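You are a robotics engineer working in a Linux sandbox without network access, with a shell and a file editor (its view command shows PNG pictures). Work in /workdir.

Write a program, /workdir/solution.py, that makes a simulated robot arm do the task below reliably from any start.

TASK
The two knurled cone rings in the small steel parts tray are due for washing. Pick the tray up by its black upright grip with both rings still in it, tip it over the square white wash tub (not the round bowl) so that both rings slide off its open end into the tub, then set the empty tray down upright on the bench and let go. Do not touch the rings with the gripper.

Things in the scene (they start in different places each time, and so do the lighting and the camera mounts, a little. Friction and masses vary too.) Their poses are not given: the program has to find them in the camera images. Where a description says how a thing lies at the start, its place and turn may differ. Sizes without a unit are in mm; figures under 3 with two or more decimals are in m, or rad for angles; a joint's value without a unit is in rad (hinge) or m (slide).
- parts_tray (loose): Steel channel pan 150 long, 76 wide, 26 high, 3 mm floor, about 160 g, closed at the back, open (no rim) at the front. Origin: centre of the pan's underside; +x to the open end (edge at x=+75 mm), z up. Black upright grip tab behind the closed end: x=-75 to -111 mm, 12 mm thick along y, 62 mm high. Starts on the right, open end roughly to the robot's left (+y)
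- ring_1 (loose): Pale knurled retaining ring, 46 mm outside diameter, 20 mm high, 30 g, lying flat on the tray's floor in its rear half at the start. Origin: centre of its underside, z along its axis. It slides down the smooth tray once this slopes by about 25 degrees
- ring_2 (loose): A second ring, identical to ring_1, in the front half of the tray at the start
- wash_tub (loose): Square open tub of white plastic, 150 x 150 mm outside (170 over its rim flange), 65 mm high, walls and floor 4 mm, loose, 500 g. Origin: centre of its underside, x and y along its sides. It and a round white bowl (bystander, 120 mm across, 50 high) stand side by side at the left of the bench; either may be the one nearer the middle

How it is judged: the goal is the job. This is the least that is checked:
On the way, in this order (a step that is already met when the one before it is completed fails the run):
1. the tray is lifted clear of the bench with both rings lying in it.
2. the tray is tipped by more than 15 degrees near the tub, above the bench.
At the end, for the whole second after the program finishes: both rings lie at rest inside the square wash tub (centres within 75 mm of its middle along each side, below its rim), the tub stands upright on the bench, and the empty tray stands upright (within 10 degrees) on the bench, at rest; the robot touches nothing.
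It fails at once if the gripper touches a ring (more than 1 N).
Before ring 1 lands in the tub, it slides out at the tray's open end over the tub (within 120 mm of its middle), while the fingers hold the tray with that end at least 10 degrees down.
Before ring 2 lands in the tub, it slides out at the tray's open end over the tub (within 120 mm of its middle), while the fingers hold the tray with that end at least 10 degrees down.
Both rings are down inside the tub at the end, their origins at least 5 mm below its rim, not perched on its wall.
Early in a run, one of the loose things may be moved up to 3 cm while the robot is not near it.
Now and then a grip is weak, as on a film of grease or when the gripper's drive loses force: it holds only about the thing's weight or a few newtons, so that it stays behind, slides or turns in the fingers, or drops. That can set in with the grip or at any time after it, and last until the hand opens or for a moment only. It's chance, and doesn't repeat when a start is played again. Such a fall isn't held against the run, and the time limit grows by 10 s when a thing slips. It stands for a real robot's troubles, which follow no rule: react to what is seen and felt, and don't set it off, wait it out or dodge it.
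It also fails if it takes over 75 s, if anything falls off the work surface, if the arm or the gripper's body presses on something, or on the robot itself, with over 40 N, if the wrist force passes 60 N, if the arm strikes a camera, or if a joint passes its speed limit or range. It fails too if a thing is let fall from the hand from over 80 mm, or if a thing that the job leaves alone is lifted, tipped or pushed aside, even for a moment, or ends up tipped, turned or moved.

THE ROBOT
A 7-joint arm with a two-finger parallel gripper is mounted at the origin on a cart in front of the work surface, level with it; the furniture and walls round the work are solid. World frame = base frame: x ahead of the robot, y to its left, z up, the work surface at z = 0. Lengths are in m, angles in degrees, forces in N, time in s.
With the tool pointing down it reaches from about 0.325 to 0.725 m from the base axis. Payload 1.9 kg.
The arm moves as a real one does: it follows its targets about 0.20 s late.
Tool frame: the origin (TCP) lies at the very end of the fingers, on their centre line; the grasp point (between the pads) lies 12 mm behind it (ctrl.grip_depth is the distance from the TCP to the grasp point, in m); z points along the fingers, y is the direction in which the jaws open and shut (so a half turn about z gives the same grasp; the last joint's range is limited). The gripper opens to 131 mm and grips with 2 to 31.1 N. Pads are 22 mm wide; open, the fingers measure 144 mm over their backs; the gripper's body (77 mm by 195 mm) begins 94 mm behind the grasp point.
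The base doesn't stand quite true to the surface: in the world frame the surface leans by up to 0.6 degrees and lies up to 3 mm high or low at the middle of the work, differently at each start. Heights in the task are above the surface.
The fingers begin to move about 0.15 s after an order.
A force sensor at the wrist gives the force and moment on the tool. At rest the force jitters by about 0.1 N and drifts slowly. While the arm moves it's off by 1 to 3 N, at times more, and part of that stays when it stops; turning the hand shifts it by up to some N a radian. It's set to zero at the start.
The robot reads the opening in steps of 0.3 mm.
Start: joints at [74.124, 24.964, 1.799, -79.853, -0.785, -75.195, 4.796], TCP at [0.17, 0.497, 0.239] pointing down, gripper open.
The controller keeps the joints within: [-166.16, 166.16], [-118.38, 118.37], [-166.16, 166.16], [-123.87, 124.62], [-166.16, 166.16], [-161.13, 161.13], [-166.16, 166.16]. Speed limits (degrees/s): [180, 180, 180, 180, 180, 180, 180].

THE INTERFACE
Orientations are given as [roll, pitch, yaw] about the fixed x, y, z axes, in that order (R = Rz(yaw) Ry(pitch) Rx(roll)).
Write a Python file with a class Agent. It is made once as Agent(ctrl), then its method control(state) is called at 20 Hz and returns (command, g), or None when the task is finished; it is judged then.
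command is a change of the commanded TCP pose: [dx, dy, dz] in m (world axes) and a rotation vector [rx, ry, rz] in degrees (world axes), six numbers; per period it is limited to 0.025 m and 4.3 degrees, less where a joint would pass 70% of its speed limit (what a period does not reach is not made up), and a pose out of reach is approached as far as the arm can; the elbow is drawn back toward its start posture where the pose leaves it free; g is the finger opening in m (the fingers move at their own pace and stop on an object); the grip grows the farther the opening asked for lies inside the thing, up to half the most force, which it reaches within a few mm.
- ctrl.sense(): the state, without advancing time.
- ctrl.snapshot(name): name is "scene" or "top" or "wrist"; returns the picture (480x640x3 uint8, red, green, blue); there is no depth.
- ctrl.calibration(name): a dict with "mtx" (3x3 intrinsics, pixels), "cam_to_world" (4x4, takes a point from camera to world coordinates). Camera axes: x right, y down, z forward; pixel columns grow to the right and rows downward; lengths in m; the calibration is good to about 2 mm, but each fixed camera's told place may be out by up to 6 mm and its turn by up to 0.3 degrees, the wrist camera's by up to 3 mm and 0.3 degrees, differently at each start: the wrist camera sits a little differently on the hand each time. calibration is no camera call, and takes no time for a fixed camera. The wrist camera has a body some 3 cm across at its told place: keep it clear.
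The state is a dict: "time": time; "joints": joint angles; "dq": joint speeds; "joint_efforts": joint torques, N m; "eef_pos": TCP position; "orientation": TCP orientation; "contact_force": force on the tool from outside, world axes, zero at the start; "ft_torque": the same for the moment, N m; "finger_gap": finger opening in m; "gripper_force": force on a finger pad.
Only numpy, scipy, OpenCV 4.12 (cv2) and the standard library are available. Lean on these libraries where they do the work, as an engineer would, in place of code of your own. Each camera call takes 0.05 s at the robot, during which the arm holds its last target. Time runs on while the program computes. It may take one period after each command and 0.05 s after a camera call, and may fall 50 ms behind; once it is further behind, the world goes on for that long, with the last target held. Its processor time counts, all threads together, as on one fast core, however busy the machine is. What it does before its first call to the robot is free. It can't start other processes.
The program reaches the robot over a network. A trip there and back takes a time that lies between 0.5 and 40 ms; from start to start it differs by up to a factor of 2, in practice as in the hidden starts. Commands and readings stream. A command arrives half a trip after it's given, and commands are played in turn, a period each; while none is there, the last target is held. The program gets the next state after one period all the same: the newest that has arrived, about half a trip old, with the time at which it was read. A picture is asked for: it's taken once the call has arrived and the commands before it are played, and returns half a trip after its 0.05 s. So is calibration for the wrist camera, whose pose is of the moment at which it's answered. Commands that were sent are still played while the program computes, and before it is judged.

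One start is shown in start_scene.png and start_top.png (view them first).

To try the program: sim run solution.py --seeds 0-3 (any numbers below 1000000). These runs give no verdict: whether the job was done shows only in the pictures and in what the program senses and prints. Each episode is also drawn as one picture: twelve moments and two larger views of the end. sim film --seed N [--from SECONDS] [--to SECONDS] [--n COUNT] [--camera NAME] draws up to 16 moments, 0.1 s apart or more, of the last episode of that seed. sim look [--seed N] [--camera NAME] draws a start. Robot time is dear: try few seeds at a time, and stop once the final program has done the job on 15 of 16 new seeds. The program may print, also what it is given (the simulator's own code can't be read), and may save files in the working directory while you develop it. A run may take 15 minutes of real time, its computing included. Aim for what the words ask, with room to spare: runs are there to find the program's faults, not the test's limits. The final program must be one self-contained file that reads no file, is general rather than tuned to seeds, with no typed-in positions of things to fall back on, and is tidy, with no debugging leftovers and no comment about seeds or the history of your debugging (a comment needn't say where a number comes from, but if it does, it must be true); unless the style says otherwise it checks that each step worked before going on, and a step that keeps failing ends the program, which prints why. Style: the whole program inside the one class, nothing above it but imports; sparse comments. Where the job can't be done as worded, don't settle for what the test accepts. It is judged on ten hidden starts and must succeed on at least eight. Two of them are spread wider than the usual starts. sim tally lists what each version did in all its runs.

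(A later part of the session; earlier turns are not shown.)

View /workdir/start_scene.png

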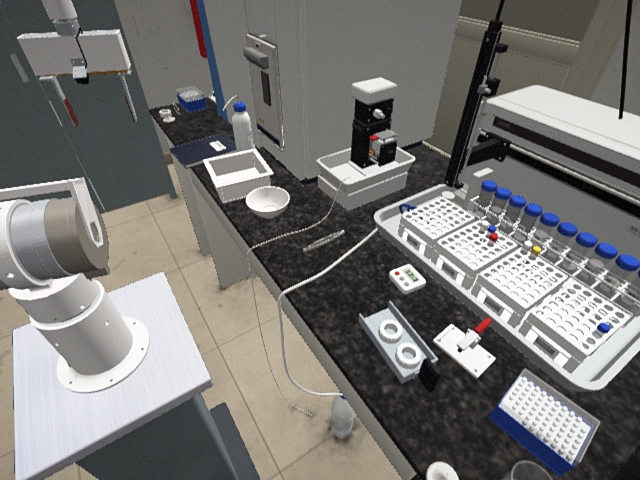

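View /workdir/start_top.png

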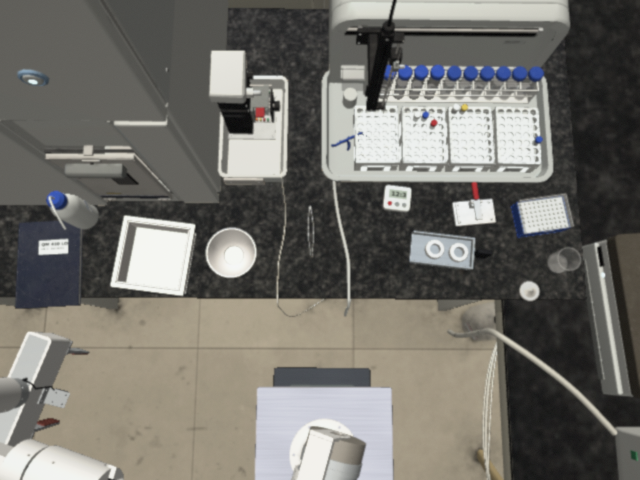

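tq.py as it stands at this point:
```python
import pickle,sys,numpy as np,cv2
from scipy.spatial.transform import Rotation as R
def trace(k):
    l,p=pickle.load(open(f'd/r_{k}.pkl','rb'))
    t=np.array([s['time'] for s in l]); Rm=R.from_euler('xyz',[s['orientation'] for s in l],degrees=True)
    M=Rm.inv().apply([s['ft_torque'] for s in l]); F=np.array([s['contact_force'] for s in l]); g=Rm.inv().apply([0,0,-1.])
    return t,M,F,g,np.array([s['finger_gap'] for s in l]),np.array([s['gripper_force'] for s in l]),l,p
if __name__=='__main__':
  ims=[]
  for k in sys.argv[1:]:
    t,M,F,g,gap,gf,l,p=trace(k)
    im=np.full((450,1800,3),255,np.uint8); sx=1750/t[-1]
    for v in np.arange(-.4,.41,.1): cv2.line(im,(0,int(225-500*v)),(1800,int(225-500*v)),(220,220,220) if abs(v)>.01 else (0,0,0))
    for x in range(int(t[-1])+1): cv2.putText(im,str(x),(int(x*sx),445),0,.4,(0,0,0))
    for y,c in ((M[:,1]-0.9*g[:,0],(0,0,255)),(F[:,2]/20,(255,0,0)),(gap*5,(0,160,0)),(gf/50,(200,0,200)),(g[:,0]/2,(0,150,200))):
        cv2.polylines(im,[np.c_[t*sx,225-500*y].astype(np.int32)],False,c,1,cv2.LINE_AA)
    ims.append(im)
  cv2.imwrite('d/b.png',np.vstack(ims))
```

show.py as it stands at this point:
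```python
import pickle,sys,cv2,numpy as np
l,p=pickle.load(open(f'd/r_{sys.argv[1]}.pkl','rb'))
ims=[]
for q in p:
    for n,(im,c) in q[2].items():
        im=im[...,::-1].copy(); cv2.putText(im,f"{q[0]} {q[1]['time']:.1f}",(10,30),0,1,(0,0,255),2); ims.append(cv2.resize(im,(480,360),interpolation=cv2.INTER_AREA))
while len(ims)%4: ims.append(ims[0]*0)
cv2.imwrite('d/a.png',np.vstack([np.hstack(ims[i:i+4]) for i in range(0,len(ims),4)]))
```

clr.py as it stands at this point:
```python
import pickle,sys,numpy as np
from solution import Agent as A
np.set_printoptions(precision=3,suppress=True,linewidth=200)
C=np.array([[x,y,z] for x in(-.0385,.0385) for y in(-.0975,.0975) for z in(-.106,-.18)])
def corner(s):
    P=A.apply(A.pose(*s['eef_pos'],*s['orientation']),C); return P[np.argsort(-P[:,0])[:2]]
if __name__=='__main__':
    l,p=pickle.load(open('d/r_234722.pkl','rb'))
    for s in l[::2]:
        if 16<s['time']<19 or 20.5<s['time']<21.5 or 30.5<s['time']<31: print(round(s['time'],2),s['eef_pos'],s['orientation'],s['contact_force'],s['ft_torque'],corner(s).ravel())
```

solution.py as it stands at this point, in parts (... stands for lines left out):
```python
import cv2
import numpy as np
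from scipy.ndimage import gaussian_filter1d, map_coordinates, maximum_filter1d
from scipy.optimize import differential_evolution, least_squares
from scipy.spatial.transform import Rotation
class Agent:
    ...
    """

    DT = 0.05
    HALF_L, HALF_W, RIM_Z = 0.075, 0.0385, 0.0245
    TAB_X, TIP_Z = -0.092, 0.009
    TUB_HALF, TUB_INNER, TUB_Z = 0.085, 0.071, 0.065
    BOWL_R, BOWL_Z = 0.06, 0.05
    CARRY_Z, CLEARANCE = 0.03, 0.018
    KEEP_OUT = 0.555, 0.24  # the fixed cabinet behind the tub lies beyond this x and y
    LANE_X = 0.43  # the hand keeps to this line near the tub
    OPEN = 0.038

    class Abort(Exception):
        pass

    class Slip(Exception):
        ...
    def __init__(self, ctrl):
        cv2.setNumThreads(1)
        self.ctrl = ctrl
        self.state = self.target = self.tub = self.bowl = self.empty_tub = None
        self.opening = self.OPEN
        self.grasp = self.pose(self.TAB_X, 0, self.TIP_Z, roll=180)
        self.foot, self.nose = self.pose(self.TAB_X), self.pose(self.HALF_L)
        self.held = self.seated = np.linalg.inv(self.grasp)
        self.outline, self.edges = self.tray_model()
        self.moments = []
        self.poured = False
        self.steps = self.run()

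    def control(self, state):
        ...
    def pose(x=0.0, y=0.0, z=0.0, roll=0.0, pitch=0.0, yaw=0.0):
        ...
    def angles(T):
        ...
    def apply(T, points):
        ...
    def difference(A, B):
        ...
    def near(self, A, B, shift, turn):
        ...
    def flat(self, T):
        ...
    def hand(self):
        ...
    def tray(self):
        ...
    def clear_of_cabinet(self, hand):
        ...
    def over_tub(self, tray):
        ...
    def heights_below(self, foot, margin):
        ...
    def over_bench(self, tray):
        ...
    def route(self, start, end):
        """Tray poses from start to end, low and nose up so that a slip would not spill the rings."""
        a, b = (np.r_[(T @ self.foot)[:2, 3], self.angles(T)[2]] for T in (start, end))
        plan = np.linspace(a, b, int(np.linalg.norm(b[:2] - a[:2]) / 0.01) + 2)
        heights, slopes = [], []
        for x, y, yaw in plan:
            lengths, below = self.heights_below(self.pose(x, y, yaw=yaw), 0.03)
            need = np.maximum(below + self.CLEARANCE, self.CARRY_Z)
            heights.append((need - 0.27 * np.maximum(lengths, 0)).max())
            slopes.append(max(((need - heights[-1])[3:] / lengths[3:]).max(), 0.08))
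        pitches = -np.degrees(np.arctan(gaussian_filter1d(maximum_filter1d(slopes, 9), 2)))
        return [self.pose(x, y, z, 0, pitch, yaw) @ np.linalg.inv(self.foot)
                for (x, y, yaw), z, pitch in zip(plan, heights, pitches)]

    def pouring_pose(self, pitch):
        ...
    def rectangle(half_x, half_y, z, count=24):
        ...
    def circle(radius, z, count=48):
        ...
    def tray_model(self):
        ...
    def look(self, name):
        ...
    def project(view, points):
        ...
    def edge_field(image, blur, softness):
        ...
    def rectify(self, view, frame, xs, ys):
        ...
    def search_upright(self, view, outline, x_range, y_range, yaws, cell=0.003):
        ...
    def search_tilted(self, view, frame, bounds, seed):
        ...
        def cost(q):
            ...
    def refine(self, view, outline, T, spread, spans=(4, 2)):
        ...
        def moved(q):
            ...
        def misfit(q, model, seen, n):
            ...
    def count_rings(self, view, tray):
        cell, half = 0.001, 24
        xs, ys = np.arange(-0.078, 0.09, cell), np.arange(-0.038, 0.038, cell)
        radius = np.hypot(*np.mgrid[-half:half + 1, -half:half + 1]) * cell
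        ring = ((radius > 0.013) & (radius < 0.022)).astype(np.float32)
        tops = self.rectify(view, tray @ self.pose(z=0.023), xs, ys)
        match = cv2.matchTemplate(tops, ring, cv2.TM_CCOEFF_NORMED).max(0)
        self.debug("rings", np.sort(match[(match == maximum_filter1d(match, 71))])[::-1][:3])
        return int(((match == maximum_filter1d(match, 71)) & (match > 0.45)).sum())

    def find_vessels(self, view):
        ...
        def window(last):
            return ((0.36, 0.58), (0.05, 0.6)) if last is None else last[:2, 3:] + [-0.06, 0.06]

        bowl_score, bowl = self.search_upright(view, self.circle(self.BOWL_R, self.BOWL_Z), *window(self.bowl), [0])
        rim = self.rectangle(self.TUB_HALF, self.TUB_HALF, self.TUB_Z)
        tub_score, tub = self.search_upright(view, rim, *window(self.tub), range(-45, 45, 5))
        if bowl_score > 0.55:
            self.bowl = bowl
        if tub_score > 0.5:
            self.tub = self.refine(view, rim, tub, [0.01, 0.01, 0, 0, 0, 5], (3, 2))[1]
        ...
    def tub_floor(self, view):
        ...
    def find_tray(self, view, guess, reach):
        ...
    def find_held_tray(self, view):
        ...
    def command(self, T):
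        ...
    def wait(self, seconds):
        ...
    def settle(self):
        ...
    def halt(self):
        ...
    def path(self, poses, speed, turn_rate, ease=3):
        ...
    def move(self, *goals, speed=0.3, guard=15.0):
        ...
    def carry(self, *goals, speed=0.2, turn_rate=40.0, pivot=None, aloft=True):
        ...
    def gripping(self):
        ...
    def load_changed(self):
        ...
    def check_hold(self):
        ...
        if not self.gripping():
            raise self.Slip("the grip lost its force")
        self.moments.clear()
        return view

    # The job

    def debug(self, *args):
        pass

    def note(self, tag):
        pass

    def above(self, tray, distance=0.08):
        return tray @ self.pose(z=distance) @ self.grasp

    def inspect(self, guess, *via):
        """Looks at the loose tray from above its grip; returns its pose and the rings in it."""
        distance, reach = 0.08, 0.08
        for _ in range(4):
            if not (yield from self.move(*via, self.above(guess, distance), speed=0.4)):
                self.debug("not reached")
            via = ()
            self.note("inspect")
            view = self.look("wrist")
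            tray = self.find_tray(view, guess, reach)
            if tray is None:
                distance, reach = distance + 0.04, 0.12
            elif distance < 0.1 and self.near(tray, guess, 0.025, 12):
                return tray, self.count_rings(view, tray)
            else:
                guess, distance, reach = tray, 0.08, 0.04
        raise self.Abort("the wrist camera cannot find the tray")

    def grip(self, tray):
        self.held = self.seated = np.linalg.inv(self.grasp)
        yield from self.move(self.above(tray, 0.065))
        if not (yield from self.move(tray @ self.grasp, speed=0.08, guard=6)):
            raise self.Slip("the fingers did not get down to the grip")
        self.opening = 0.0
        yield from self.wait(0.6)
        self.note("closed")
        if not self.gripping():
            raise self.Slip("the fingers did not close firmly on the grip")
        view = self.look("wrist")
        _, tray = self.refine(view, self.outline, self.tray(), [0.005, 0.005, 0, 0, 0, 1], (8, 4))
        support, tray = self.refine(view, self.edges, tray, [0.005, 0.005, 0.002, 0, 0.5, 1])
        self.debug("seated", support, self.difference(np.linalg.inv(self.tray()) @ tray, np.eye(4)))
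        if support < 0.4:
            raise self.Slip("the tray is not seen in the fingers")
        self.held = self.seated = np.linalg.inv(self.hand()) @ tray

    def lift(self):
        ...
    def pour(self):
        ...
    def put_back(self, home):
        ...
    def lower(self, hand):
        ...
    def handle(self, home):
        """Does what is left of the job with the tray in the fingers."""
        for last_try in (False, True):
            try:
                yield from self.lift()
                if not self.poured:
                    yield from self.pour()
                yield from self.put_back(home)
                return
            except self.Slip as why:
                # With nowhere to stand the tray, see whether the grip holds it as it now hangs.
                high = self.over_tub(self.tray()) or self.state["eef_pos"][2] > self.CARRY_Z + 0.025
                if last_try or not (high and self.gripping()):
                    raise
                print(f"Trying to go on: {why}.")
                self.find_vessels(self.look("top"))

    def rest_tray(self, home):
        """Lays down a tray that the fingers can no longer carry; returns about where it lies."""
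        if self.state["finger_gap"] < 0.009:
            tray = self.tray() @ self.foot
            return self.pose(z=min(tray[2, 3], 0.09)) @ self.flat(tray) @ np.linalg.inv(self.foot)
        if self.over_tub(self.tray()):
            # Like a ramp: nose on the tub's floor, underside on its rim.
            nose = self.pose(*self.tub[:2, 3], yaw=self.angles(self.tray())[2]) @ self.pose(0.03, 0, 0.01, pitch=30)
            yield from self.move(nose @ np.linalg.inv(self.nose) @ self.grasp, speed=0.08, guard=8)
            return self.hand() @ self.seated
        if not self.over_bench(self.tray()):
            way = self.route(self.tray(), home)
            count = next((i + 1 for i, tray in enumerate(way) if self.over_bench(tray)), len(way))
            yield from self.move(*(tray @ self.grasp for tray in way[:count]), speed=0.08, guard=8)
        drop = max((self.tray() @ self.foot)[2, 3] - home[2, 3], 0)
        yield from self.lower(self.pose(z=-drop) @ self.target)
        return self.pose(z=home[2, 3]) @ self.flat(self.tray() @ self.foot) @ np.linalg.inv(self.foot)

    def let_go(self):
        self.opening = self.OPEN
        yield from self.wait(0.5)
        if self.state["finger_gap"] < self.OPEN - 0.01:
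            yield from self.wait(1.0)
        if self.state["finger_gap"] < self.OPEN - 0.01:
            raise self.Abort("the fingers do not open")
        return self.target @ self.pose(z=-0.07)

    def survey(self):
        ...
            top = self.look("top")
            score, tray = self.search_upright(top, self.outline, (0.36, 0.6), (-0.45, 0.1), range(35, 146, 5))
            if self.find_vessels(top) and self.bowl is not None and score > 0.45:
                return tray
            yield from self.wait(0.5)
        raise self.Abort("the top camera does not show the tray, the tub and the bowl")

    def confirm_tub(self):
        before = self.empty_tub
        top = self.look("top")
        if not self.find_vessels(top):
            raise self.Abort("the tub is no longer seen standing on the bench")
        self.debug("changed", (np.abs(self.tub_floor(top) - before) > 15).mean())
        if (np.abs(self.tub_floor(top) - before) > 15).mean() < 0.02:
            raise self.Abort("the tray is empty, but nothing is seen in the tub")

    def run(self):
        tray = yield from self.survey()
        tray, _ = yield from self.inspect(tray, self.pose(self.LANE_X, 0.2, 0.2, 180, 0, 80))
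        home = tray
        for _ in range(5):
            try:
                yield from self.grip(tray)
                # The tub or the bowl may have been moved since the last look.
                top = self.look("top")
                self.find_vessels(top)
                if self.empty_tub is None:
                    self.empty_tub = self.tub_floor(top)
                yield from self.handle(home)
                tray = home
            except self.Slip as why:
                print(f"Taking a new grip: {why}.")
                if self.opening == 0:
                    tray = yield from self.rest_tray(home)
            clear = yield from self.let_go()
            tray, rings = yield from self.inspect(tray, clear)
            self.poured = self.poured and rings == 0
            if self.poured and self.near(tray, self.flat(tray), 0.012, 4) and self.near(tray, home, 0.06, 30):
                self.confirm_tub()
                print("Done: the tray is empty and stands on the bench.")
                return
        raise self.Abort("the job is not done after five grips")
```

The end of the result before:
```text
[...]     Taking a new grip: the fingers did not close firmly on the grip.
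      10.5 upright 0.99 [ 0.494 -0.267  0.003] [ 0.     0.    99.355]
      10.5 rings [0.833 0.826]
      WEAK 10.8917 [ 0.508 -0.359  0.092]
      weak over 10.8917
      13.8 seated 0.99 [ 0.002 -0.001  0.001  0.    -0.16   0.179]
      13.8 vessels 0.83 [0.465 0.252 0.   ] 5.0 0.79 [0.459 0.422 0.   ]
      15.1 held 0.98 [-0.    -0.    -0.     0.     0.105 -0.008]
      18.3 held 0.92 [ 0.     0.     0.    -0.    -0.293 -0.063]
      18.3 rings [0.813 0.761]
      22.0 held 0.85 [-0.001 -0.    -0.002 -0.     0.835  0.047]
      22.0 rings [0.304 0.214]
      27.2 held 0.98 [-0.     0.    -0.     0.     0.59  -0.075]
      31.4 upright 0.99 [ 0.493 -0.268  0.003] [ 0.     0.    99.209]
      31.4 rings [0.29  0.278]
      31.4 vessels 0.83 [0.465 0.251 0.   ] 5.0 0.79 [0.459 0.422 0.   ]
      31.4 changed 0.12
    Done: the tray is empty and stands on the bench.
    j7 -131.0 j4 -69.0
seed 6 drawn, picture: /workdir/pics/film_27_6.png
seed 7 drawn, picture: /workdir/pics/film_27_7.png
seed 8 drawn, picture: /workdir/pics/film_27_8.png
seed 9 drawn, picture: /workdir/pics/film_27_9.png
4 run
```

```bash
cd /workdir; python3 tq.py 231019 232007 243619; python3 show.py 243619; python3 - <<'E'
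import pickle,numpy as np
from clr import *
for k in (231019,243619):
  l,p=pickle.load(open(f'/workdir/d/r_{k}.pkl','rb'))
  print('maxx',max((corner(s)[0,0],s['time']) for s in l if corner(s)[0,1]>0.25))
  for s in l[::2]:
    if (k==231019 and 12<s['time']<14.7) or np.linalg.norm(s['contact_force'])>8: print(round(s['time'],2),s['eef_pos'],s['orientation'],s['contact_force'],s['ft_torque'],round(s['gripper_force'],2))
E
```

View /workdir/d/b.png

View /workdir/d/a.png

```text
maxx (np.float64(0.4912455375066712), 1.5333)
12.08 [0.43  0.091 0.108] [178.43    6.128  75.301] [ 2.065  1.267 -4.015] [-0.068  0.043 -0.007] 15.54
12.18 [0.43  0.093 0.116] [177.619   9.938  75.36 ] [-0.208  0.862 -1.929] [0.008 0.049 0.   ] 15.54
12.28 [0.431 0.096 0.124] [176.733  13.515  75.415] [ 0.263  0.757 -0.958] [ 0.082  0.044 -0.006] 15.54
12.38 [0.432 0.1   0.132] [175.899  16.593  75.451] [ 1.116 -0.176 -1.342] [0.157 0.044 0.001] 15.54
12.48 [0.432 0.102 0.137] [175.225  18.92   75.447] [ 1.17   0.94  -1.082] [ 0.199  0.051 -0.003] 15.54
12.58 [0.433 0.103 0.141] [174.74   20.475  75.394] [-0.156  0.258 -2.464] [0.23  0.057 0.   ] 15.54
12.68 [0.434 0.103 0.144] [174.399  21.347  75.228] [-0.206  0.503 -2.497] [ 0.204  0.048 -0.   ] 15.54
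12.78 [0.434 0.102 0.145] [174.218  21.765  75.096] [ 0.288  0.618 -2.22 ] [ 0.218  0.05  -0.006] 15.54
12.88 [0.435 0.101 0.146] [174.067  22.06   74.992] [ 0.616  0.038 -2.009] [0.226 0.042 0.001] 15.54
12.98 [0.435 0.102 0.148] [173.938  22.466  74.99 ] [-0.046  0.418 -2.07 ] [ 0.266  0.04  -0.007] 15.55
13.08 [0.435 0.103 0.149] [173.754  23.264  75.019] [ 0.206 -0.073 -1.206] [ 0.28   0.029 -0.002] 15.55
13.18 [0.435 0.105 0.152] [173.467  24.438  75.079] [ 0.053 -0.136 -2.21 ] [ 0.286  0.045 -0.004] 15.55
13.28 [0.436 0.107 0.155] [173.098  25.977  75.144] [ 0.201  2.021 -1.334] [ 0.32   0.045 -0.005] 15.55
13.38 [0.436 0.11  0.159] [172.665  27.73   75.195] [-0.935  0.765 -1.36 ] [ 0.351  0.043 -0.008] 15.55
13.48 [0.437 0.113 0.163] [172.198  29.581  75.231] [-0.339 -0.298 -1.289] [ 0.38   0.045 -0.007] 15.55
13.58 [0.438 0.116 0.166] [171.716  31.464  75.259] [ 0.521  0.478 -1.373] [ 0.409  0.043 -0.012] 15.55
13.68 [0.438 0.12  0.17 ] [171.25   33.288  75.292] [ 0.518  0.93  -1.694] [ 0.44   0.048 -0.007] 15.55
13.78 [0.439 0.123 0.173] [170.831  34.937  75.318] [ 0.627  1.701 -0.735] [ 0.473  0.049 -0.016] 15.55
13.88 [0.44  0.125 0.176] [170.47   36.254  75.287] [ 0.397  0.712 -1.365] [ 0.49   0.046 -0.   ] 15.55
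13.98 [0.44  0.126 0.178] [170.207  37.132  75.232] [ 0.264  0.53  -1.241] [ 0.513  0.048 -0.006] 15.55
14.08 [0.44  0.127 0.179] [170.046  37.624  75.176] [-0.454  1.266 -1.732] [ 0.513  0.049 -0.006] 15.55
14.18 [0.44  0.127 0.18 ] [169.958  37.854  75.129] [ 0.374  0.739 -1.263] [ 0.512  0.052 -0.012] 15.55
14.28 [0.441 0.127 0.18 ] [169.92   37.947  75.107] [ 0.406  0.756 -1.39 ] [ 0.512  0.043 -0.014] 15.55
14.38 [0.441 0.127 0.18 ] [169.907  37.986  75.109] [ 0.445  0.74  -1.485] [ 0.506  0.05  -0.011] 15.55
14.48 [0.44  0.127 0.18 ] [169.907  38.002  75.13 ] [ 0.445  0.73  -1.629] [ 0.511  0.049 -0.017] 15.55
14.58 [0.44  0.127 0.18 ] [169.905  38.011  75.147] [ 0.358  0.883 -1.642] [ 0.512  0.044 -0.006] 15.55
17.87 [ 0.437 -0.036  0.045] [179.711 -15.573  83.082] [-2.927  4.636 -7.13 ] [-0.359 -0.141 -0.023] 11.75
maxx (np.float64(0.5535898230392744), 26.1083)
19.38 [0.458 0.258 0.14 ] [163.139  33.32   70.371] [-4.722 -2.322 14.909] [-1.743  0.723 -0.446] 13.28
19.48 [0.459 0.258 0.139] [162.544  33.242  70.109] [-3.558 -1.728 15.668] [-1.785  0.465 -0.33 ] 13.43
```

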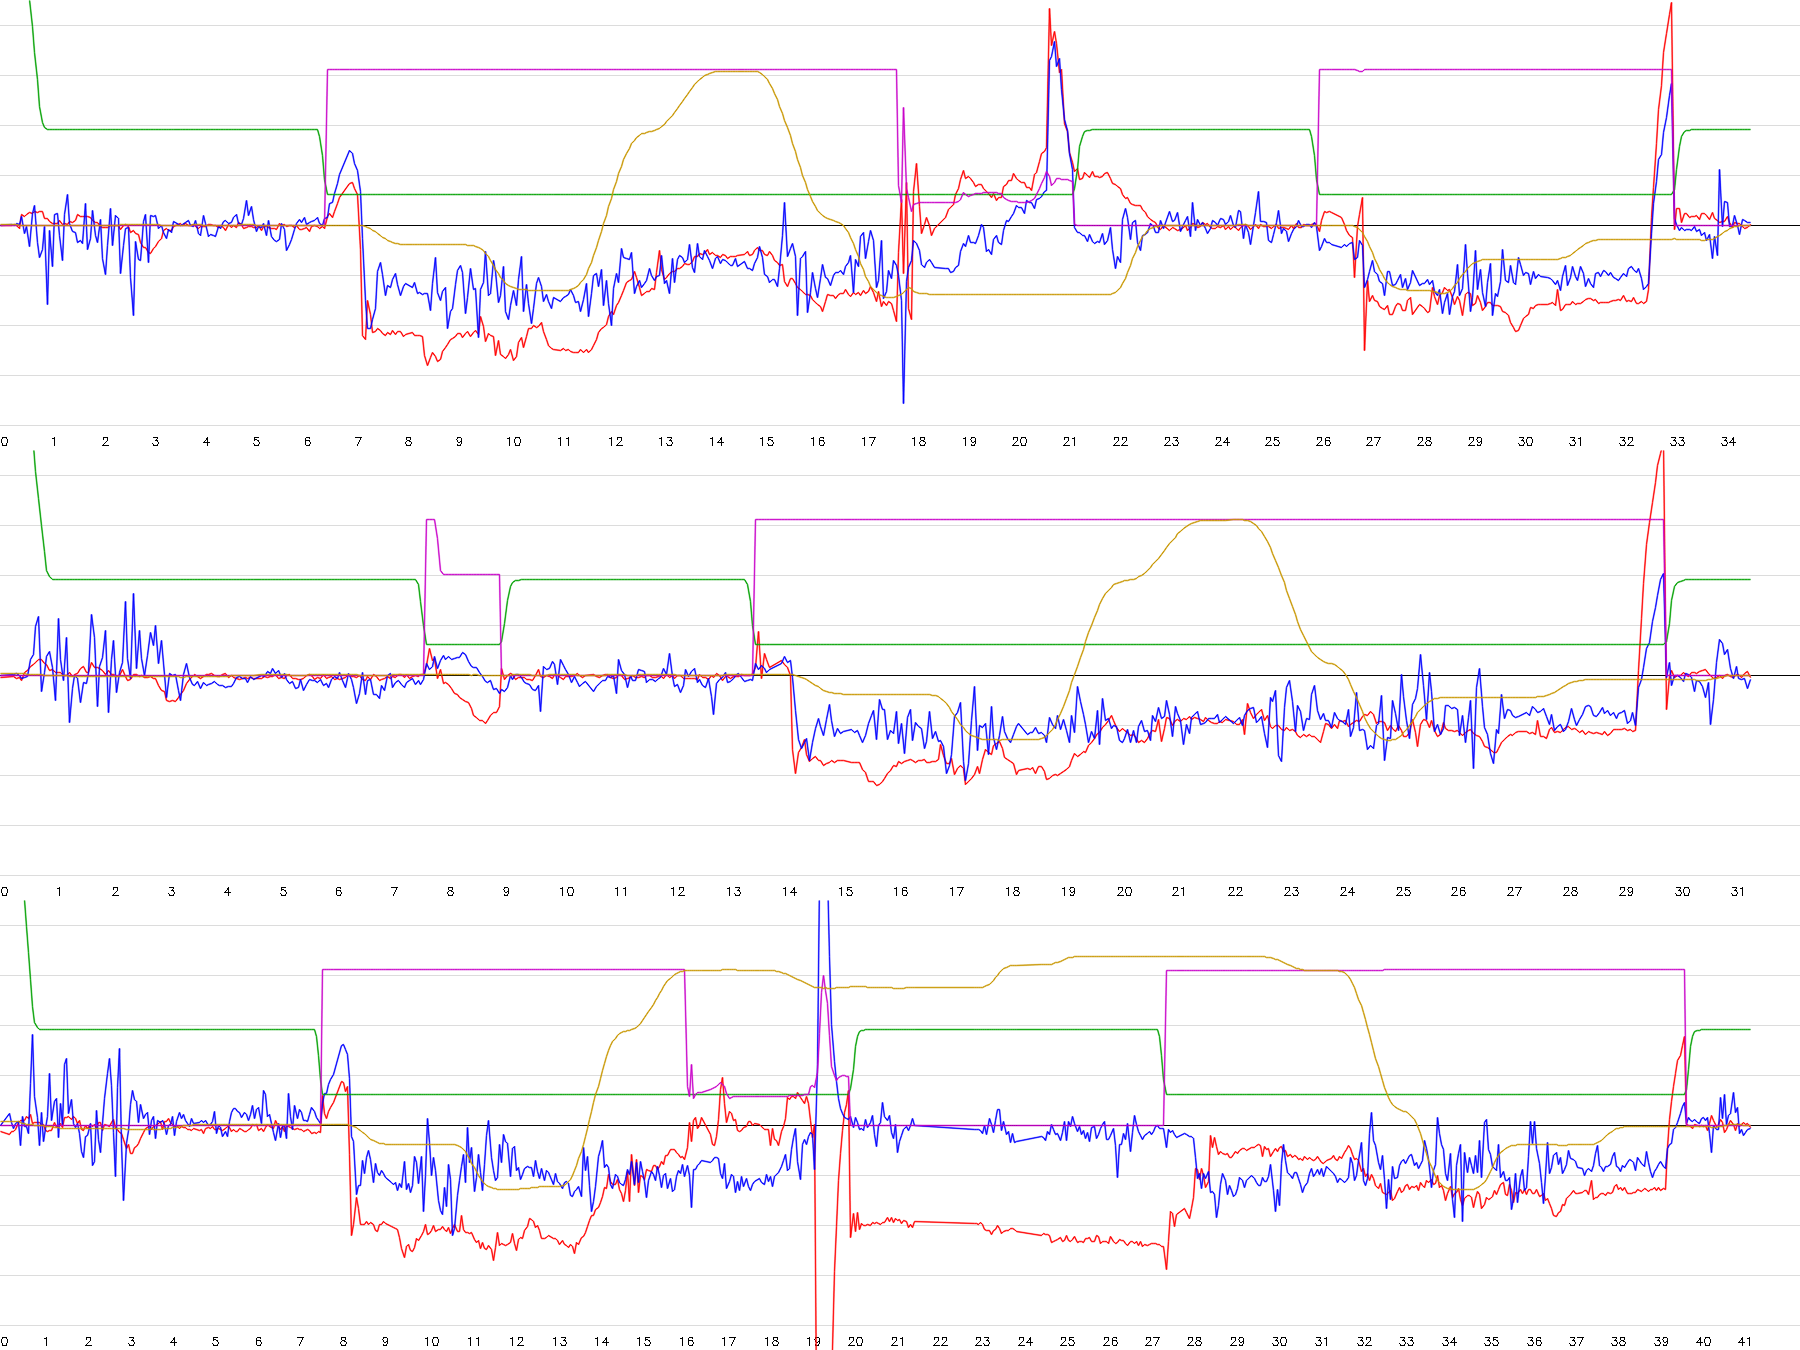

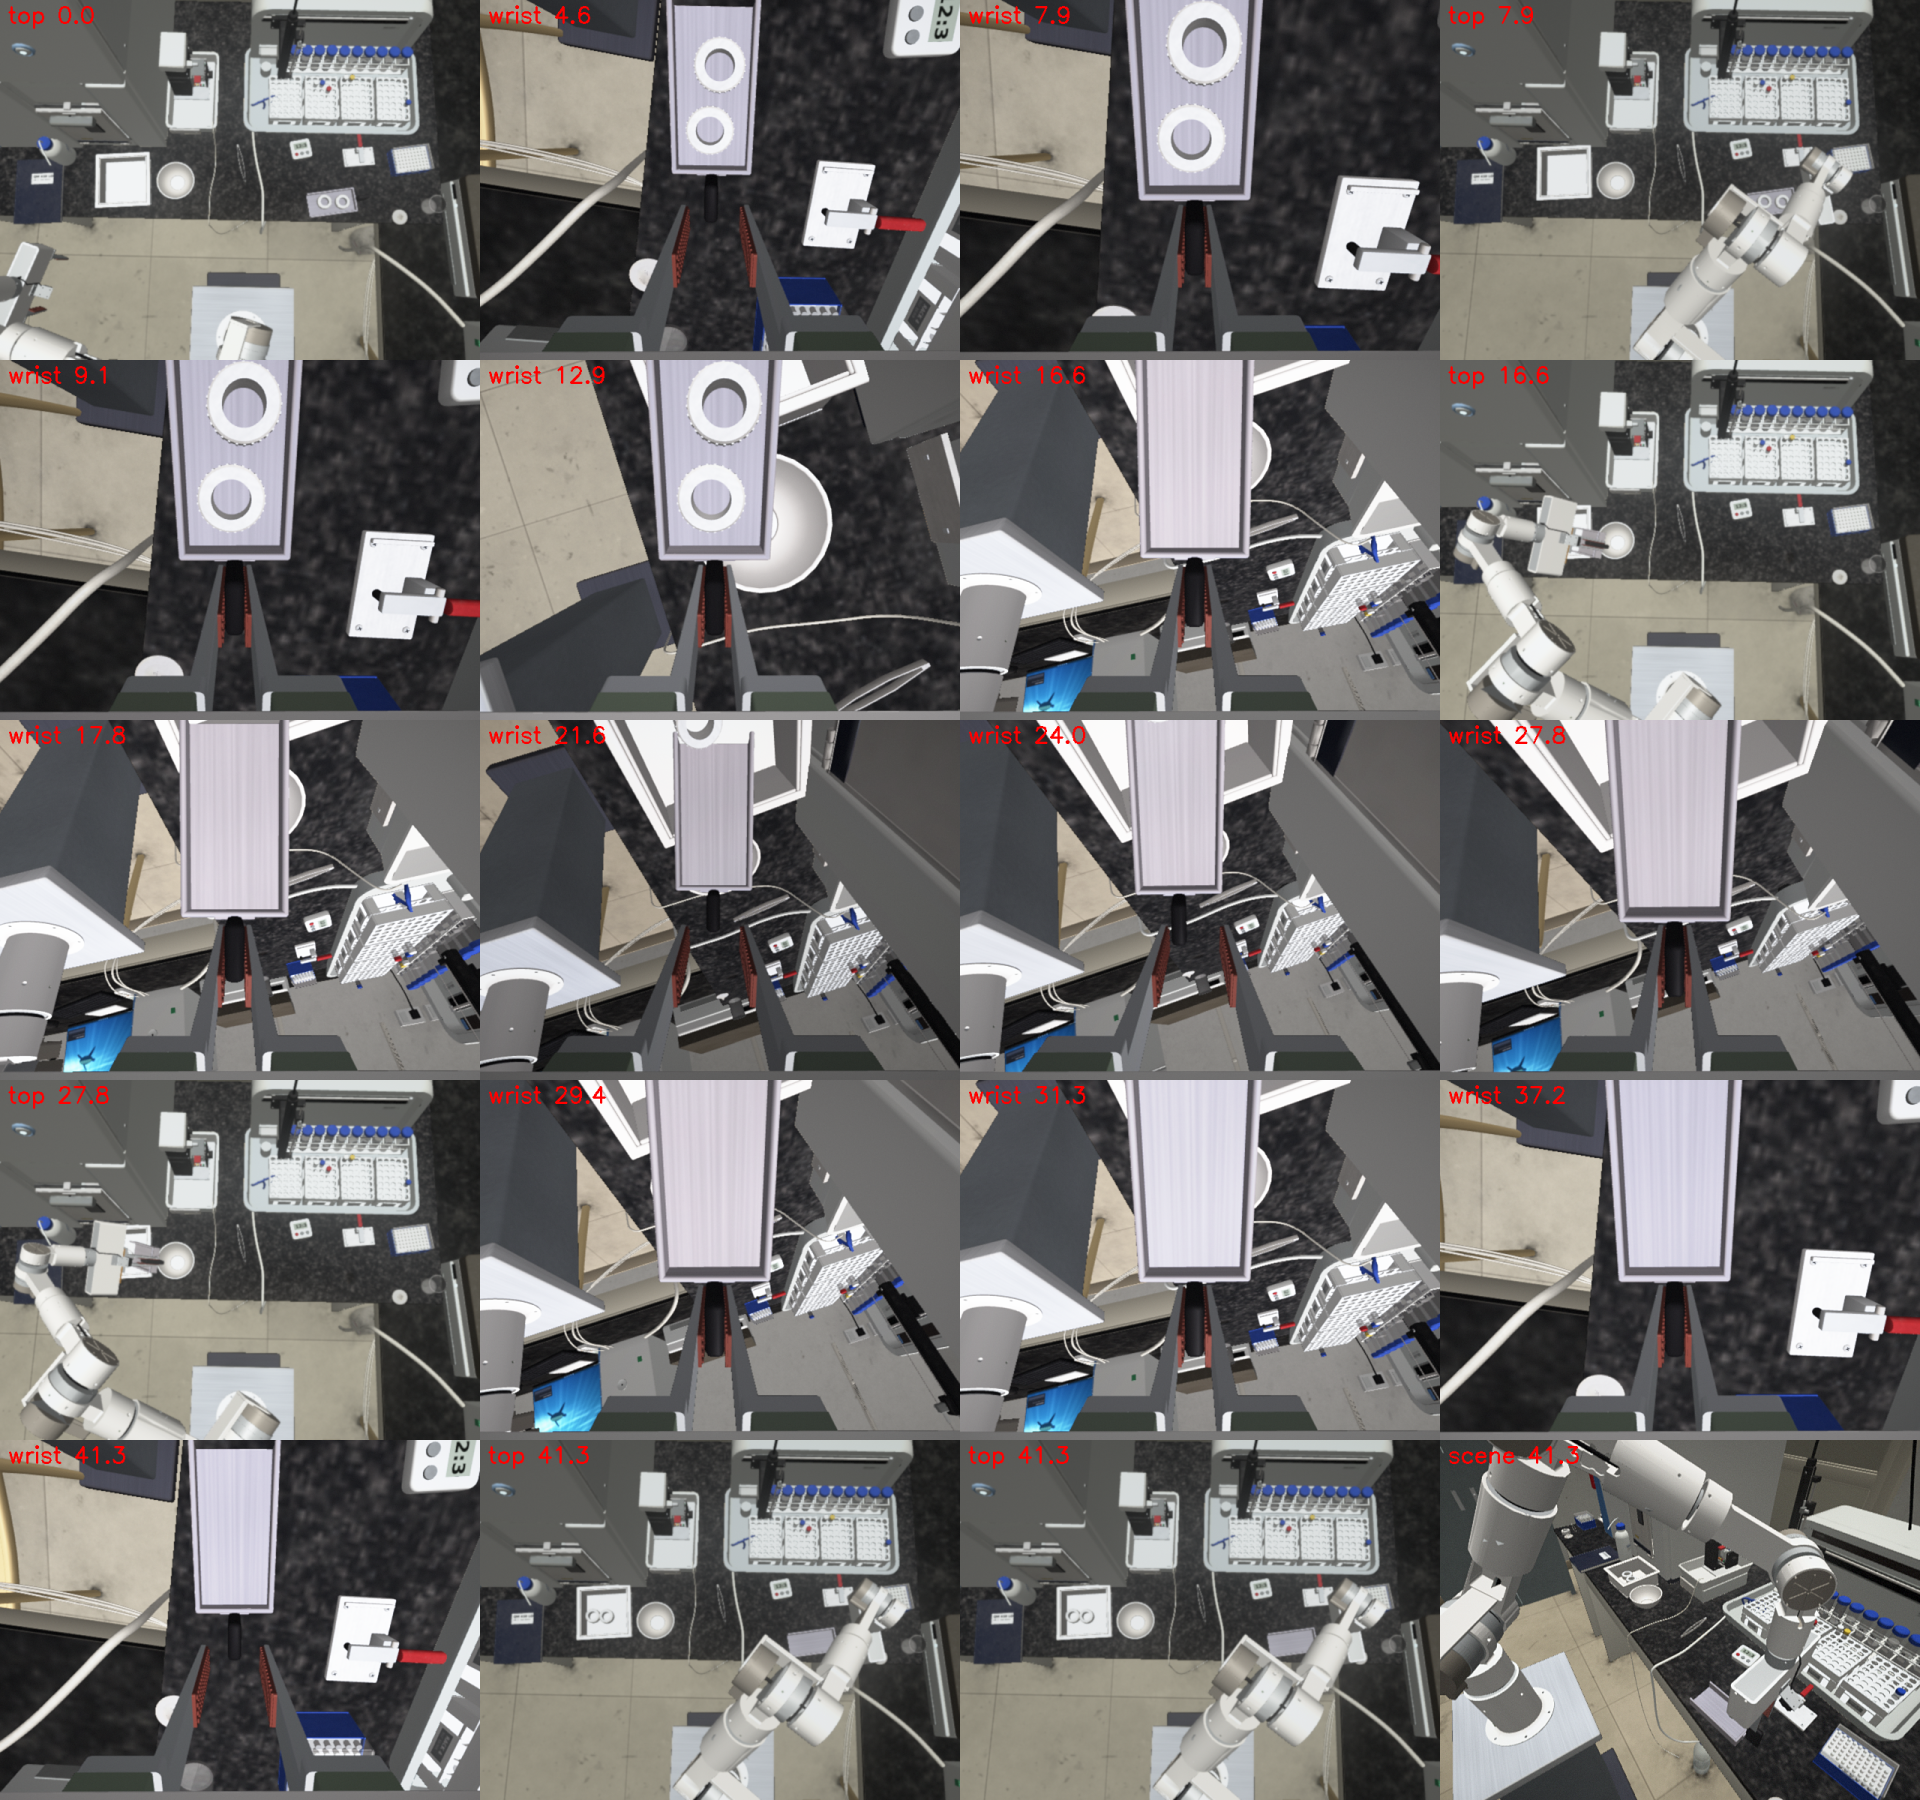

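```bash
cd /workdir; python3 - <<'E'
s=open('solution.py').read()
def rep(a,b):
    global s
    assert s.count(a)==1,a
    s=s.replace(a,b)
rep("need - 0.27 * np.maximum(lengths, 0)","need - self.NOSE_UP * np.maximum(lengths, 0)")
rep("    CARRY_Z, CLEARANCE = 0.03, 0.018\n","    CARRY_Z, CLEARANCE = 0.03, 0.018\n    NOSE_UP = 0.18  # steepest slope while carrying\n")
rep("""                high = self.over_tub(self.tray()) or self.state["eef_pos"][2] > self.CARRY_Z + 0.025
                if last_try or not (high and self.gripping()):
""","""                tray = self.tray()
                stranded = self.over_tub(tray) or (not self.over_bench(tray) and (tray @ self.nose)[2, 3] > 0.015)
                if last_try or not (stranded and self.gripping()):
""")
rep("""        if not (yield from self.move(tray @ self.grasp, speed=0.08, guard=6)):
""","""        yield from self.move(tray @ self.grasp, speed=0.08, guard=6)
        if not self.near(self.hand(), self.clear_of_cabinet(tray @ self.grasp), 0.008, 4):
""")
rep("""            if not (yield from self.move(*via, self.above(guess, distance), speed=0.4)):
                self.debug("not reached")
""","""            yield from self.move(*via, self.above(guess, distance), speed=0.4)
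""")
rep("""        before = self.empty_tub
""","")
rep("""        self.debug("changed", (np.abs(self.tub_floor(top) - before) > 15).mean())
        if (np.abs(self.tub_floor(top) - before) > 15).mean() < 0.02:
            raise self.Abort("the tray is empty, but nothing is seen in the tub")
""","""        if (np.abs(self.tub_floor(top) - self.empty_tub) > 15).mean() < 0.02:
            raise self.Abort("the tray is empty, but nothing is seen in the tub")
        if not self.near(self.bowl, self.bowl_at_first, 0.007, 1):
            print("The bowl has been nudged.")
""")
rep("self.empty_tub = self.tub_floor(top)","self.empty_tub, self.bowl_at_first = self.tub_floor(top), self.bowl")
rep("""        self.state = self.target = self.tub = self.bowl = self.empty_tub = None
""","""        self.state = self.target = None
        self.tub = self.bowl = self.empty_tub = self.bowl_at_first = None
""")
rep("""        self.held = self.seated = np.linalg.inv(self.grasp)
        self.outline""","""        # The tray in the hand's frame: as last seen, and as it was when the fingers closed.
        self.held = self.seated = np.linalg.inv(self.grasp)
        self.outline""")
rep("""    def let_go(self):
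""",'''    def let_go(self):
        """Opens the fingers and returns a pose that is clear of the grip."""
''')
rep("""def confirm_tub(self):""","def confirm_result(self):"); rep("self.confirm_tub()","self.confirm_result()")
open('debug_version.py','w').write(s)
rep("""    def debug(self, *args):
        pass

    def note(self, tag):
        pass

""","")
s=''.join(l for l in s.splitlines(True) if not l.strip().startswith(('self.debug(','self.note(')))
open('solution.py','w').write(s)
E
sed -i 's#/workdir/solution.py#/workdir/debug_version.py#' dev.py; cat solution.py | sed -n 270,560p; awk 'length>120' solution.py; sim run solution.py --seeds 100-105
```

```text

    def find_vessels(self, view):
        """Updates the tub and the bowl, each if it is in plain view; says whether the tub was."""
        def window(last):
            return ((0.36, 0.58), (0.05, 0.6)) if last is None else last[:2, 3:] + [-0.06, 0.06]

        bowl_score, bowl = self.search_upright(view, self.circle(self.BOWL_R, self.BOWL_Z), *window(self.bowl), [0])
        rim = self.rectangle(self.TUB_HALF, self.TUB_HALF, self.TUB_Z)
        tub_score, tub = self.search_upright(view, rim, *window(self.tub), range(-45, 45, 5))
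        if bowl_score > 0.55:
            self.bowl = bowl
        if tub_score > 0.5:
            self.tub = self.refine(view, rim, tub, [0.01, 0.01, 0, 0, 0, 5], (3, 2))[1]
        return tub_score > 0.5

    def tub_floor(self, view):
        grid = np.arange(-0.062, 0.062, 0.002)
        return self.rectify(view, self.tub @ self.pose(z=0.02), grid, grid)

    def find_tray(self, view, guess, reach):
        """The tray near a guess, standing on the bench or leaning on something; None if unseen."""
        x, y, yaw = *guess[:2, 3], self.angles(guess)[2]
        _, tray = self.search_upright(view, self.outline, (x - reach, x + reach), (y - reach, y + reach),
                                      yaw + np.arange(-28, 29, 4))
        support, tray = self.refine(view, self.outline, tray, [0.01, 0.01, 0.005, 0, 0, 5], (8, 4, 2))
        spread = [0.01, 0.01, 0.01, 5, 5, 5]
        if support > 0.8 and abs(tray[2, 3]) < 0.015:
            _, propped = self.refine(view, self.edges, tray, spread)
            return tray if self.near(propped, tray, 0.01, 2.5) else propped
        bounds = [(-reach, reach), (-0.04, 0.04), (0, 0.08), (-20, 20), (-40, 55), (-20, 20)]
        fits = []
        for seed in range(3):
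            tray = self.search_tilted(view, self.flat(guess), bounds, seed)
            fits.append(self.refine(view, self.edges, tray, spread))
            if fits[-1][0] > 0.85:
                break
        support, tray = max(fits, key=lambda fit: fit[0])
        return tray if support > 0.5 else None

    def find_held_tray(self, view):
        """The tray between the fingers, where it can only slide and pitch; None if unseen."""
        spread = [0.005, 0.001, 0.005, 0, 3, 0.3]
        best = self.refine(view, self.edges, self.tray(), spread)
        if best[0] < 0.7:
            bounds = [(-0.06, 0.025), (0, 0), (-0.1, 0.02), (0, 0), (-10, 50), (0, 0)]
            tray = self.search_tilted(view, self.hand() @ self.seated, bounds, 0)
            best = max(best, self.refine(view, self.edges, tray, spread), key=lambda fit: fit[0])
        return best[1] if best[0] > 0.4 else None

    # Motion

    def command(self, T):
        step = self.difference(T, self.target)
        self.target = T
        return step, self.opening

    def wait(self, seconds):
        for _ in range(round(seconds / self.DT)):
            yield self.command(self.target)

    def settle(self):
        yield from self.wait(0.15)
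        for _ in range(8):
            before = self.hand()
            yield from self.wait(0.1)
            if self.near(self.hand(), before, 0.0007, 0.2):
                break

    def halt(self):
        """Draws the target back to where the lagging hand is now."""
        here = self.hand()
        for T in self.path([self.target, here], 0.4, 60, ease=0.1):
            yield self.command(T)

    def path(self, poses, speed, turn_rate, ease=3):
        """One pose per period along a smoothed line through the poses."""
        rows = np.array([np.r_[T[:3, 3], self.angles(T)] for T in poses])
        rows[:, 3:] = np.unwrap(rows[:, 3:], period=360, axis=0)
        legs = np.diff(rows, axis=0)
        seconds = np.maximum(np.linalg.norm(legs[:, :3], axis=1) / speed,
                             np.linalg.norm(legs[:, 3:], axis=1) / turn_rate)
        ticks = np.r_[0, np.cumsum(seconds / self.DT + 1e-6)]
        pad = round(2 * ease)
        times = np.arange(1 - pad, np.ceil(ticks[-1]) + pad + 1)
        rows = np.array([np.interp(times, ticks, column) for column in rows.T]).T
        return [self.pose(*row) for row in gaussian_filter1d(rows, ease, axis=0, mode="nearest", truncate=2)]

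    def move(self, *goals, speed=0.3, guard=15.0):
        """Moves the hand through the goals; says whether it arrived without meeting a force above guard."""
        goals = [self.clear_of_cabinet(T) for T in goals]
        rest = np.array(self.state["contact_force"])
        for _ in range(3):
            for T in self.path([self.target, *goals], speed, 50):
                yield self.command(T)
                if np.linalg.norm(self.state["contact_force"] - rest) > guard:
                    yield from self.halt()
                    yield from self.settle()
                    return False
            yield from self.settle()
            if self.near(self.hand(), goals[-1], 0.003, 1.5):
                return True
            self.target, goals = self.hand(), goals[-1:]
        return False

    def carry(self, *goals, speed=0.2, turn_rate=40.0, pivot=None, aloft=True):
        """Takes the tray through the goals, stopping to look whenever the grip feels different."""
        pivot = self.foot if pivot is None else pivot
        tool = self.held @ pivot
        remaining = self.path([self.target @ tool, *(T @ pivot for T in goals)], speed, turn_rate)
        del self.moments[:-8]
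        while remaining:
            yield self.command(remaining.pop(0) @ np.linalg.inv(tool))
            if not self.gripping() or (aloft and self.load_changed()):
                remaining = [self.target @ tool, *remaining]
                yield from self.halt()
                yield from self.check_hold()
                remaining = self.path([self.target @ tool, *remaining], speed, turn_rate, ease=2)

    def gripping(self):
        return 0.009 < self.state["finger_gap"] < 0.015 and self.state["gripper_force"] > 13

    def load_changed(self):
        """Whether the moment of the overhanging tray has just jumped or fallen away."""
        if len(self.moments) < 8:
            return False
        change = np.array(self.moments[-2:]) - np.median(self.moments[-14:-4])
        return abs(change[-1]) > 0.15 or change.min() > (0.07 if self.poured else 0.1)

    def check_hold(self):
        """Confirms at rest that the tray sits in the fingers as before, and returns the wrist view."""
        yield from self.settle()
        if not self.near(self.hand(), self.target, 0.005, 2):
            self.target = self.hand()
        if self.state["finger_gap"] < 0.009:
            raise self.Slip("the tray fell from the fingers")
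        view = self.look("wrist")
        tray = self.find_held_tray(view)
        if tray is None:
            raise self.Slip("the tray is not seen in the fingers")
        expected, self.held = self.tray(), np.linalg.inv(self.hand()) @ tray
        if not self.near(tray @ self.foot, expected @ self.foot, 0.007, 4):
            raise self.Slip("the tray moved in the fingers")
        if not self.gripping():
            raise self.Slip("the grip lost its force")
        self.moments.clear()
        return view

    # The job

    def above(self, tray, distance=0.08):
        return tray @ self.pose(z=distance) @ self.grasp

    def inspect(self, guess, *via):
        """Looks at the loose tray from above its grip; returns its pose and the rings in it."""
        distance, reach = 0.08, 0.08
        for _ in range(4):
            yield from self.move(*via, self.above(guess, distance), speed=0.4)
            via = ()
            view = self.look("wrist")
            tray = self.find_tray(view, guess, reach)
            if tray is None:
                distance, reach = distance + 0.04, 0.12
            elif distance < 0.1 and self.near(tray, guess, 0.025, 12):
                return tray, self.count_rings(view, tray)
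            else:
                guess, distance, reach = tray, 0.08, 0.04
        raise self.Abort("the wrist camera cannot find the tray")

    def grip(self, tray):
        self.held = self.seated = np.linalg.inv(self.grasp)
        yield from self.move(self.above(tray, 0.065))
        yield from self.move(tray @ self.grasp, speed=0.08, guard=6)
        if not self.near(self.hand(), self.clear_of_cabinet(tray @ self.grasp), 0.008, 4):
            raise self.Slip("the fingers did not get down to the grip")
        self.opening = 0.0
        yield from self.wait(0.6)
        if not self.gripping():
            raise self.Slip("the fingers did not close firmly on the grip")
        view = self.look("wrist")
        _, tray = self.refine(view, self.outline, self.tray(), [0.005, 0.005, 0, 0, 0, 1], (8, 4))
        support, tray = self.refine(view, self.edges, tray, [0.005, 0.005, 0.002, 0, 0.5, 1])
        if support < 0.4:
            raise self.Slip("the tray is not seen in the fingers")
        self.held = self.seated = np.linalg.inv(self.hand()) @ tray

    def lift(self):
        tray = self.target @ self.held
        if self.over_tub(tray) and self.angles(tray)[1] > 0:
            rise = self.TUB_Z + self.CLEARANCE - (tray @ self.nose)[2, 3]
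            goal = self.pose(z=max(rise, 0.01)) @ tray
        else:
            goal = self.route(tray, tray)[0]
        yield from self.carry(goal, speed=0.1, aloft=False)
        yield from self.check_hold()

    def pour(self):
        tray = self.target @ self.held
        if not self.over_tub(tray):
            yield from self.carry(*self.route(tray, self.pouring_pose(0)))
            view = yield from self.check_hold()
            if self.count_rings(view, self.tray()) < 2:
                print("Fewer than two rings are seen in the tray before pouring.")
        pitch = self.angles(self.target @ self.held)[1]
        if pitch < 20:
            yield from self.carry(self.pouring_pose(max(pitch, 3)), self.pouring_pose(22), pivot=self.nose)
        for pitch in (38, 44, 50):
            yield from self.carry(self.pouring_pose(pitch), turn_rate=20, pivot=self.nose)
            yield from self.wait(0.3)
            view = yield from self.check_hold()
            if self.count_rings(view, self.tray()) == 0:
                self.poured = True
                return
        print("The rings do not slide off the tray.")

    def put_back(self, home):
        tray = self.target @ self.held
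        if self.over_tub(tray):
            tray = self.pouring_pose(3)
            yield from self.carry(tray, pivot=self.nose)
        yield from self.carry(*self.route(tray, home))
        yield from self.check_hold()
        yield from self.lower(home @ np.linalg.inv(self.held))

    def lower(self, hand):
        if self.target[2, 3] > hand[2, 3] + 0.012:
            if not (yield from self.move(self.pose(z=0.01) @ hand, speed=0.06, guard=6)):
                return
        yield from self.move(hand, speed=0.03, guard=5)

    def handle(self, home):
        """Does what is left of the job with the tray in the fingers."""
        for last_try in (False, True):
            try:
                yield from self.lift()
                if not self.poured:
                    yield from self.pour()
                yield from self.put_back(home)
                return
            except self.Slip as why:
                # With nowhere to stand the tray, see whether the grip holds it as it now hangs.
                tray = self.tray()
                stranded = self.over_tub(tray) or (not self.over_bench(tray) and (tray @ self.nose)[2, 3] > 0.015)
                if last_try or not (stranded and self.gripping()):
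                    raise
                print(f"Trying to go on: {why}.")
                self.find_vessels(self.look("top"))

    def rest_tray(self, home):
        """Lays down a tray that the fingers can no longer carry; returns about where it lies."""
        if self.state["finger_gap"] < 0.009:
            tray = self.tray() @ self.foot
            return self.pose(z=min(tray[2, 3], 0.09)) @ self.flat(tray) @ np.linalg.inv(self.foot)
        if self.over_tub(self.tray()):
            # Like a ramp: nose on the tub's floor, underside on its rim.
            nose = self.pose(*self.tub[:2, 3], yaw=self.angles(self.tray())[2]) @ self.pose(0.03, 0, 0.01, pitch=30)
            yield from self.move(nose @ np.linalg.inv(self.nose) @ self.grasp, speed=0.08, guard=8)
            return self.hand() @ self.seated
        if not self.over_bench(self.tray()):
            way = self.route(self.tray(), home)
            count = next((i + 1 for i, tray in enumerate(way) if self.over_bench(tray)), len(way))
            yield from self.move(*(tray @ self.grasp for tray in way[:count]), speed=0.08, guard=8)
        drop = max((self.tray() @ self.foot)[2, 3] - home[2, 3], 0)
        yield from self.lower(self.pose(z=-drop) @ self.target)
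        return self.pose(z=home[2, 3]) @ self.flat(self.tray() @ self.foot) @ np.linalg.inv(self.foot)

    def let_go(self):
        """Opens the fingers and returns a pose that is clear of the grip."""
        self.opening = self.OPEN
        yield from self.wait(0.5)
        if self.state["finger_gap"] < self.OPEN - 0.01:
            yield from self.wait(1.0)
        if self.state["finger_gap"] < self.OPEN - 0.01:
            raise self.Abort("the fingers do not open")
        return self.target @ self.pose(z=-0.07)

    def survey(self):
        """Finds the tub and the bowl, and returns about where the tray stands."""
        for _ in range(3):
            top = self.look("top")
            score, tray = self.search_upright(top, self.outline, (0.36, 0.6), (-0.45, 0.1), range(35, 146, 5))
            if self.find_vessels(top) and self.bowl is not None and score > 0.45:
                return tray
            yield from self.wait(0.5)
        raise self.Abort("the top camera does not show the tray, the tub and the bowl")

    def confirm_result(self):
        top = self.look("top")
        if not self.find_vessels(top):
            raise self.Abort("the tub is no longer seen standing on the bench")
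        if (np.abs(self.tub_floor(top) - self.empty_tub) > 15).mean() < 0.02:
            raise self.Abort("the tray is empty, but nothing is seen in the tub")
seed 100: ran (28.72 s, 0.12 s of it while the program computed)
  peaks (forces smoothed over 0.04 s; joint_speed as a share of its limit): {'wrist_N': 2.99, 'joint_speed': 0.34}
  printed:
    Done: the tray is empty and stands on the bench.
seed 101: ran (26.53 s, 0.12 s of it while the program computed)
  peaks (forces smoothed over 0.04 s; joint_speed as a share of its limit): {'wrist_N': 2.65, 'joint_speed': 0.34}
  printed:
    Done: the tray is empty and stands on the bench.
seed 102: ran (27.43 s, 0.12 s of it while the program computed)
  peaks (forces smoothed over 0.04 s; joint_speed as a share of its limit): {'wrist_N': 2.83, 'joint_speed': 0.34}
  printed:
    Done: the tray is empty and stands on the bench.
seed 103: ran (29.49 s, 0.12 s of it while the program computed)
  peaks (forces smoothed over 0.04 s; joint_speed as a share of its limit): {'wrist_N': 2.6, 'joint_speed': 0.34}
  printed:
    Done: the tray is empty and stands on the bench.
seed 104: ran (26.88 s, 0.12 s of it while the program computed)
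  peaks (forces smoothed over 0.04 s; joint_speed as a share of its limit): {'wrist_N': 3.41, 'joint_speed': 0.34}
  printed:
    Done: the tray is empty and stands on the bench.
seed 105: ran (24.81 s, 0.12 s of it while the program computed)
  peaks (forces smoothed over 0.04 s; joint_speed as a share of its limit): {'wrist_N': 3.09, 'joint_speed': 0.35}
  printed:
    Done: the tray is empty and stands on the bench.
seed 100 drawn, picture: /workdir/pics/film_33_100.png
seed 101 drawn, picture: /workdir/pics/film_33_101.png
seed 102 drawn, picture: /workdir/pics/film_33_102.png
seed 103 drawn, picture: /workdir/pics/film_33_103.png
seed 104 drawn, picture: /workdir/pics/film_33_104.png
seed 105 drawn, picture: /workdir/pics/film_33_105.png
6 run
```

View /workdir/pics/film_33_100.png

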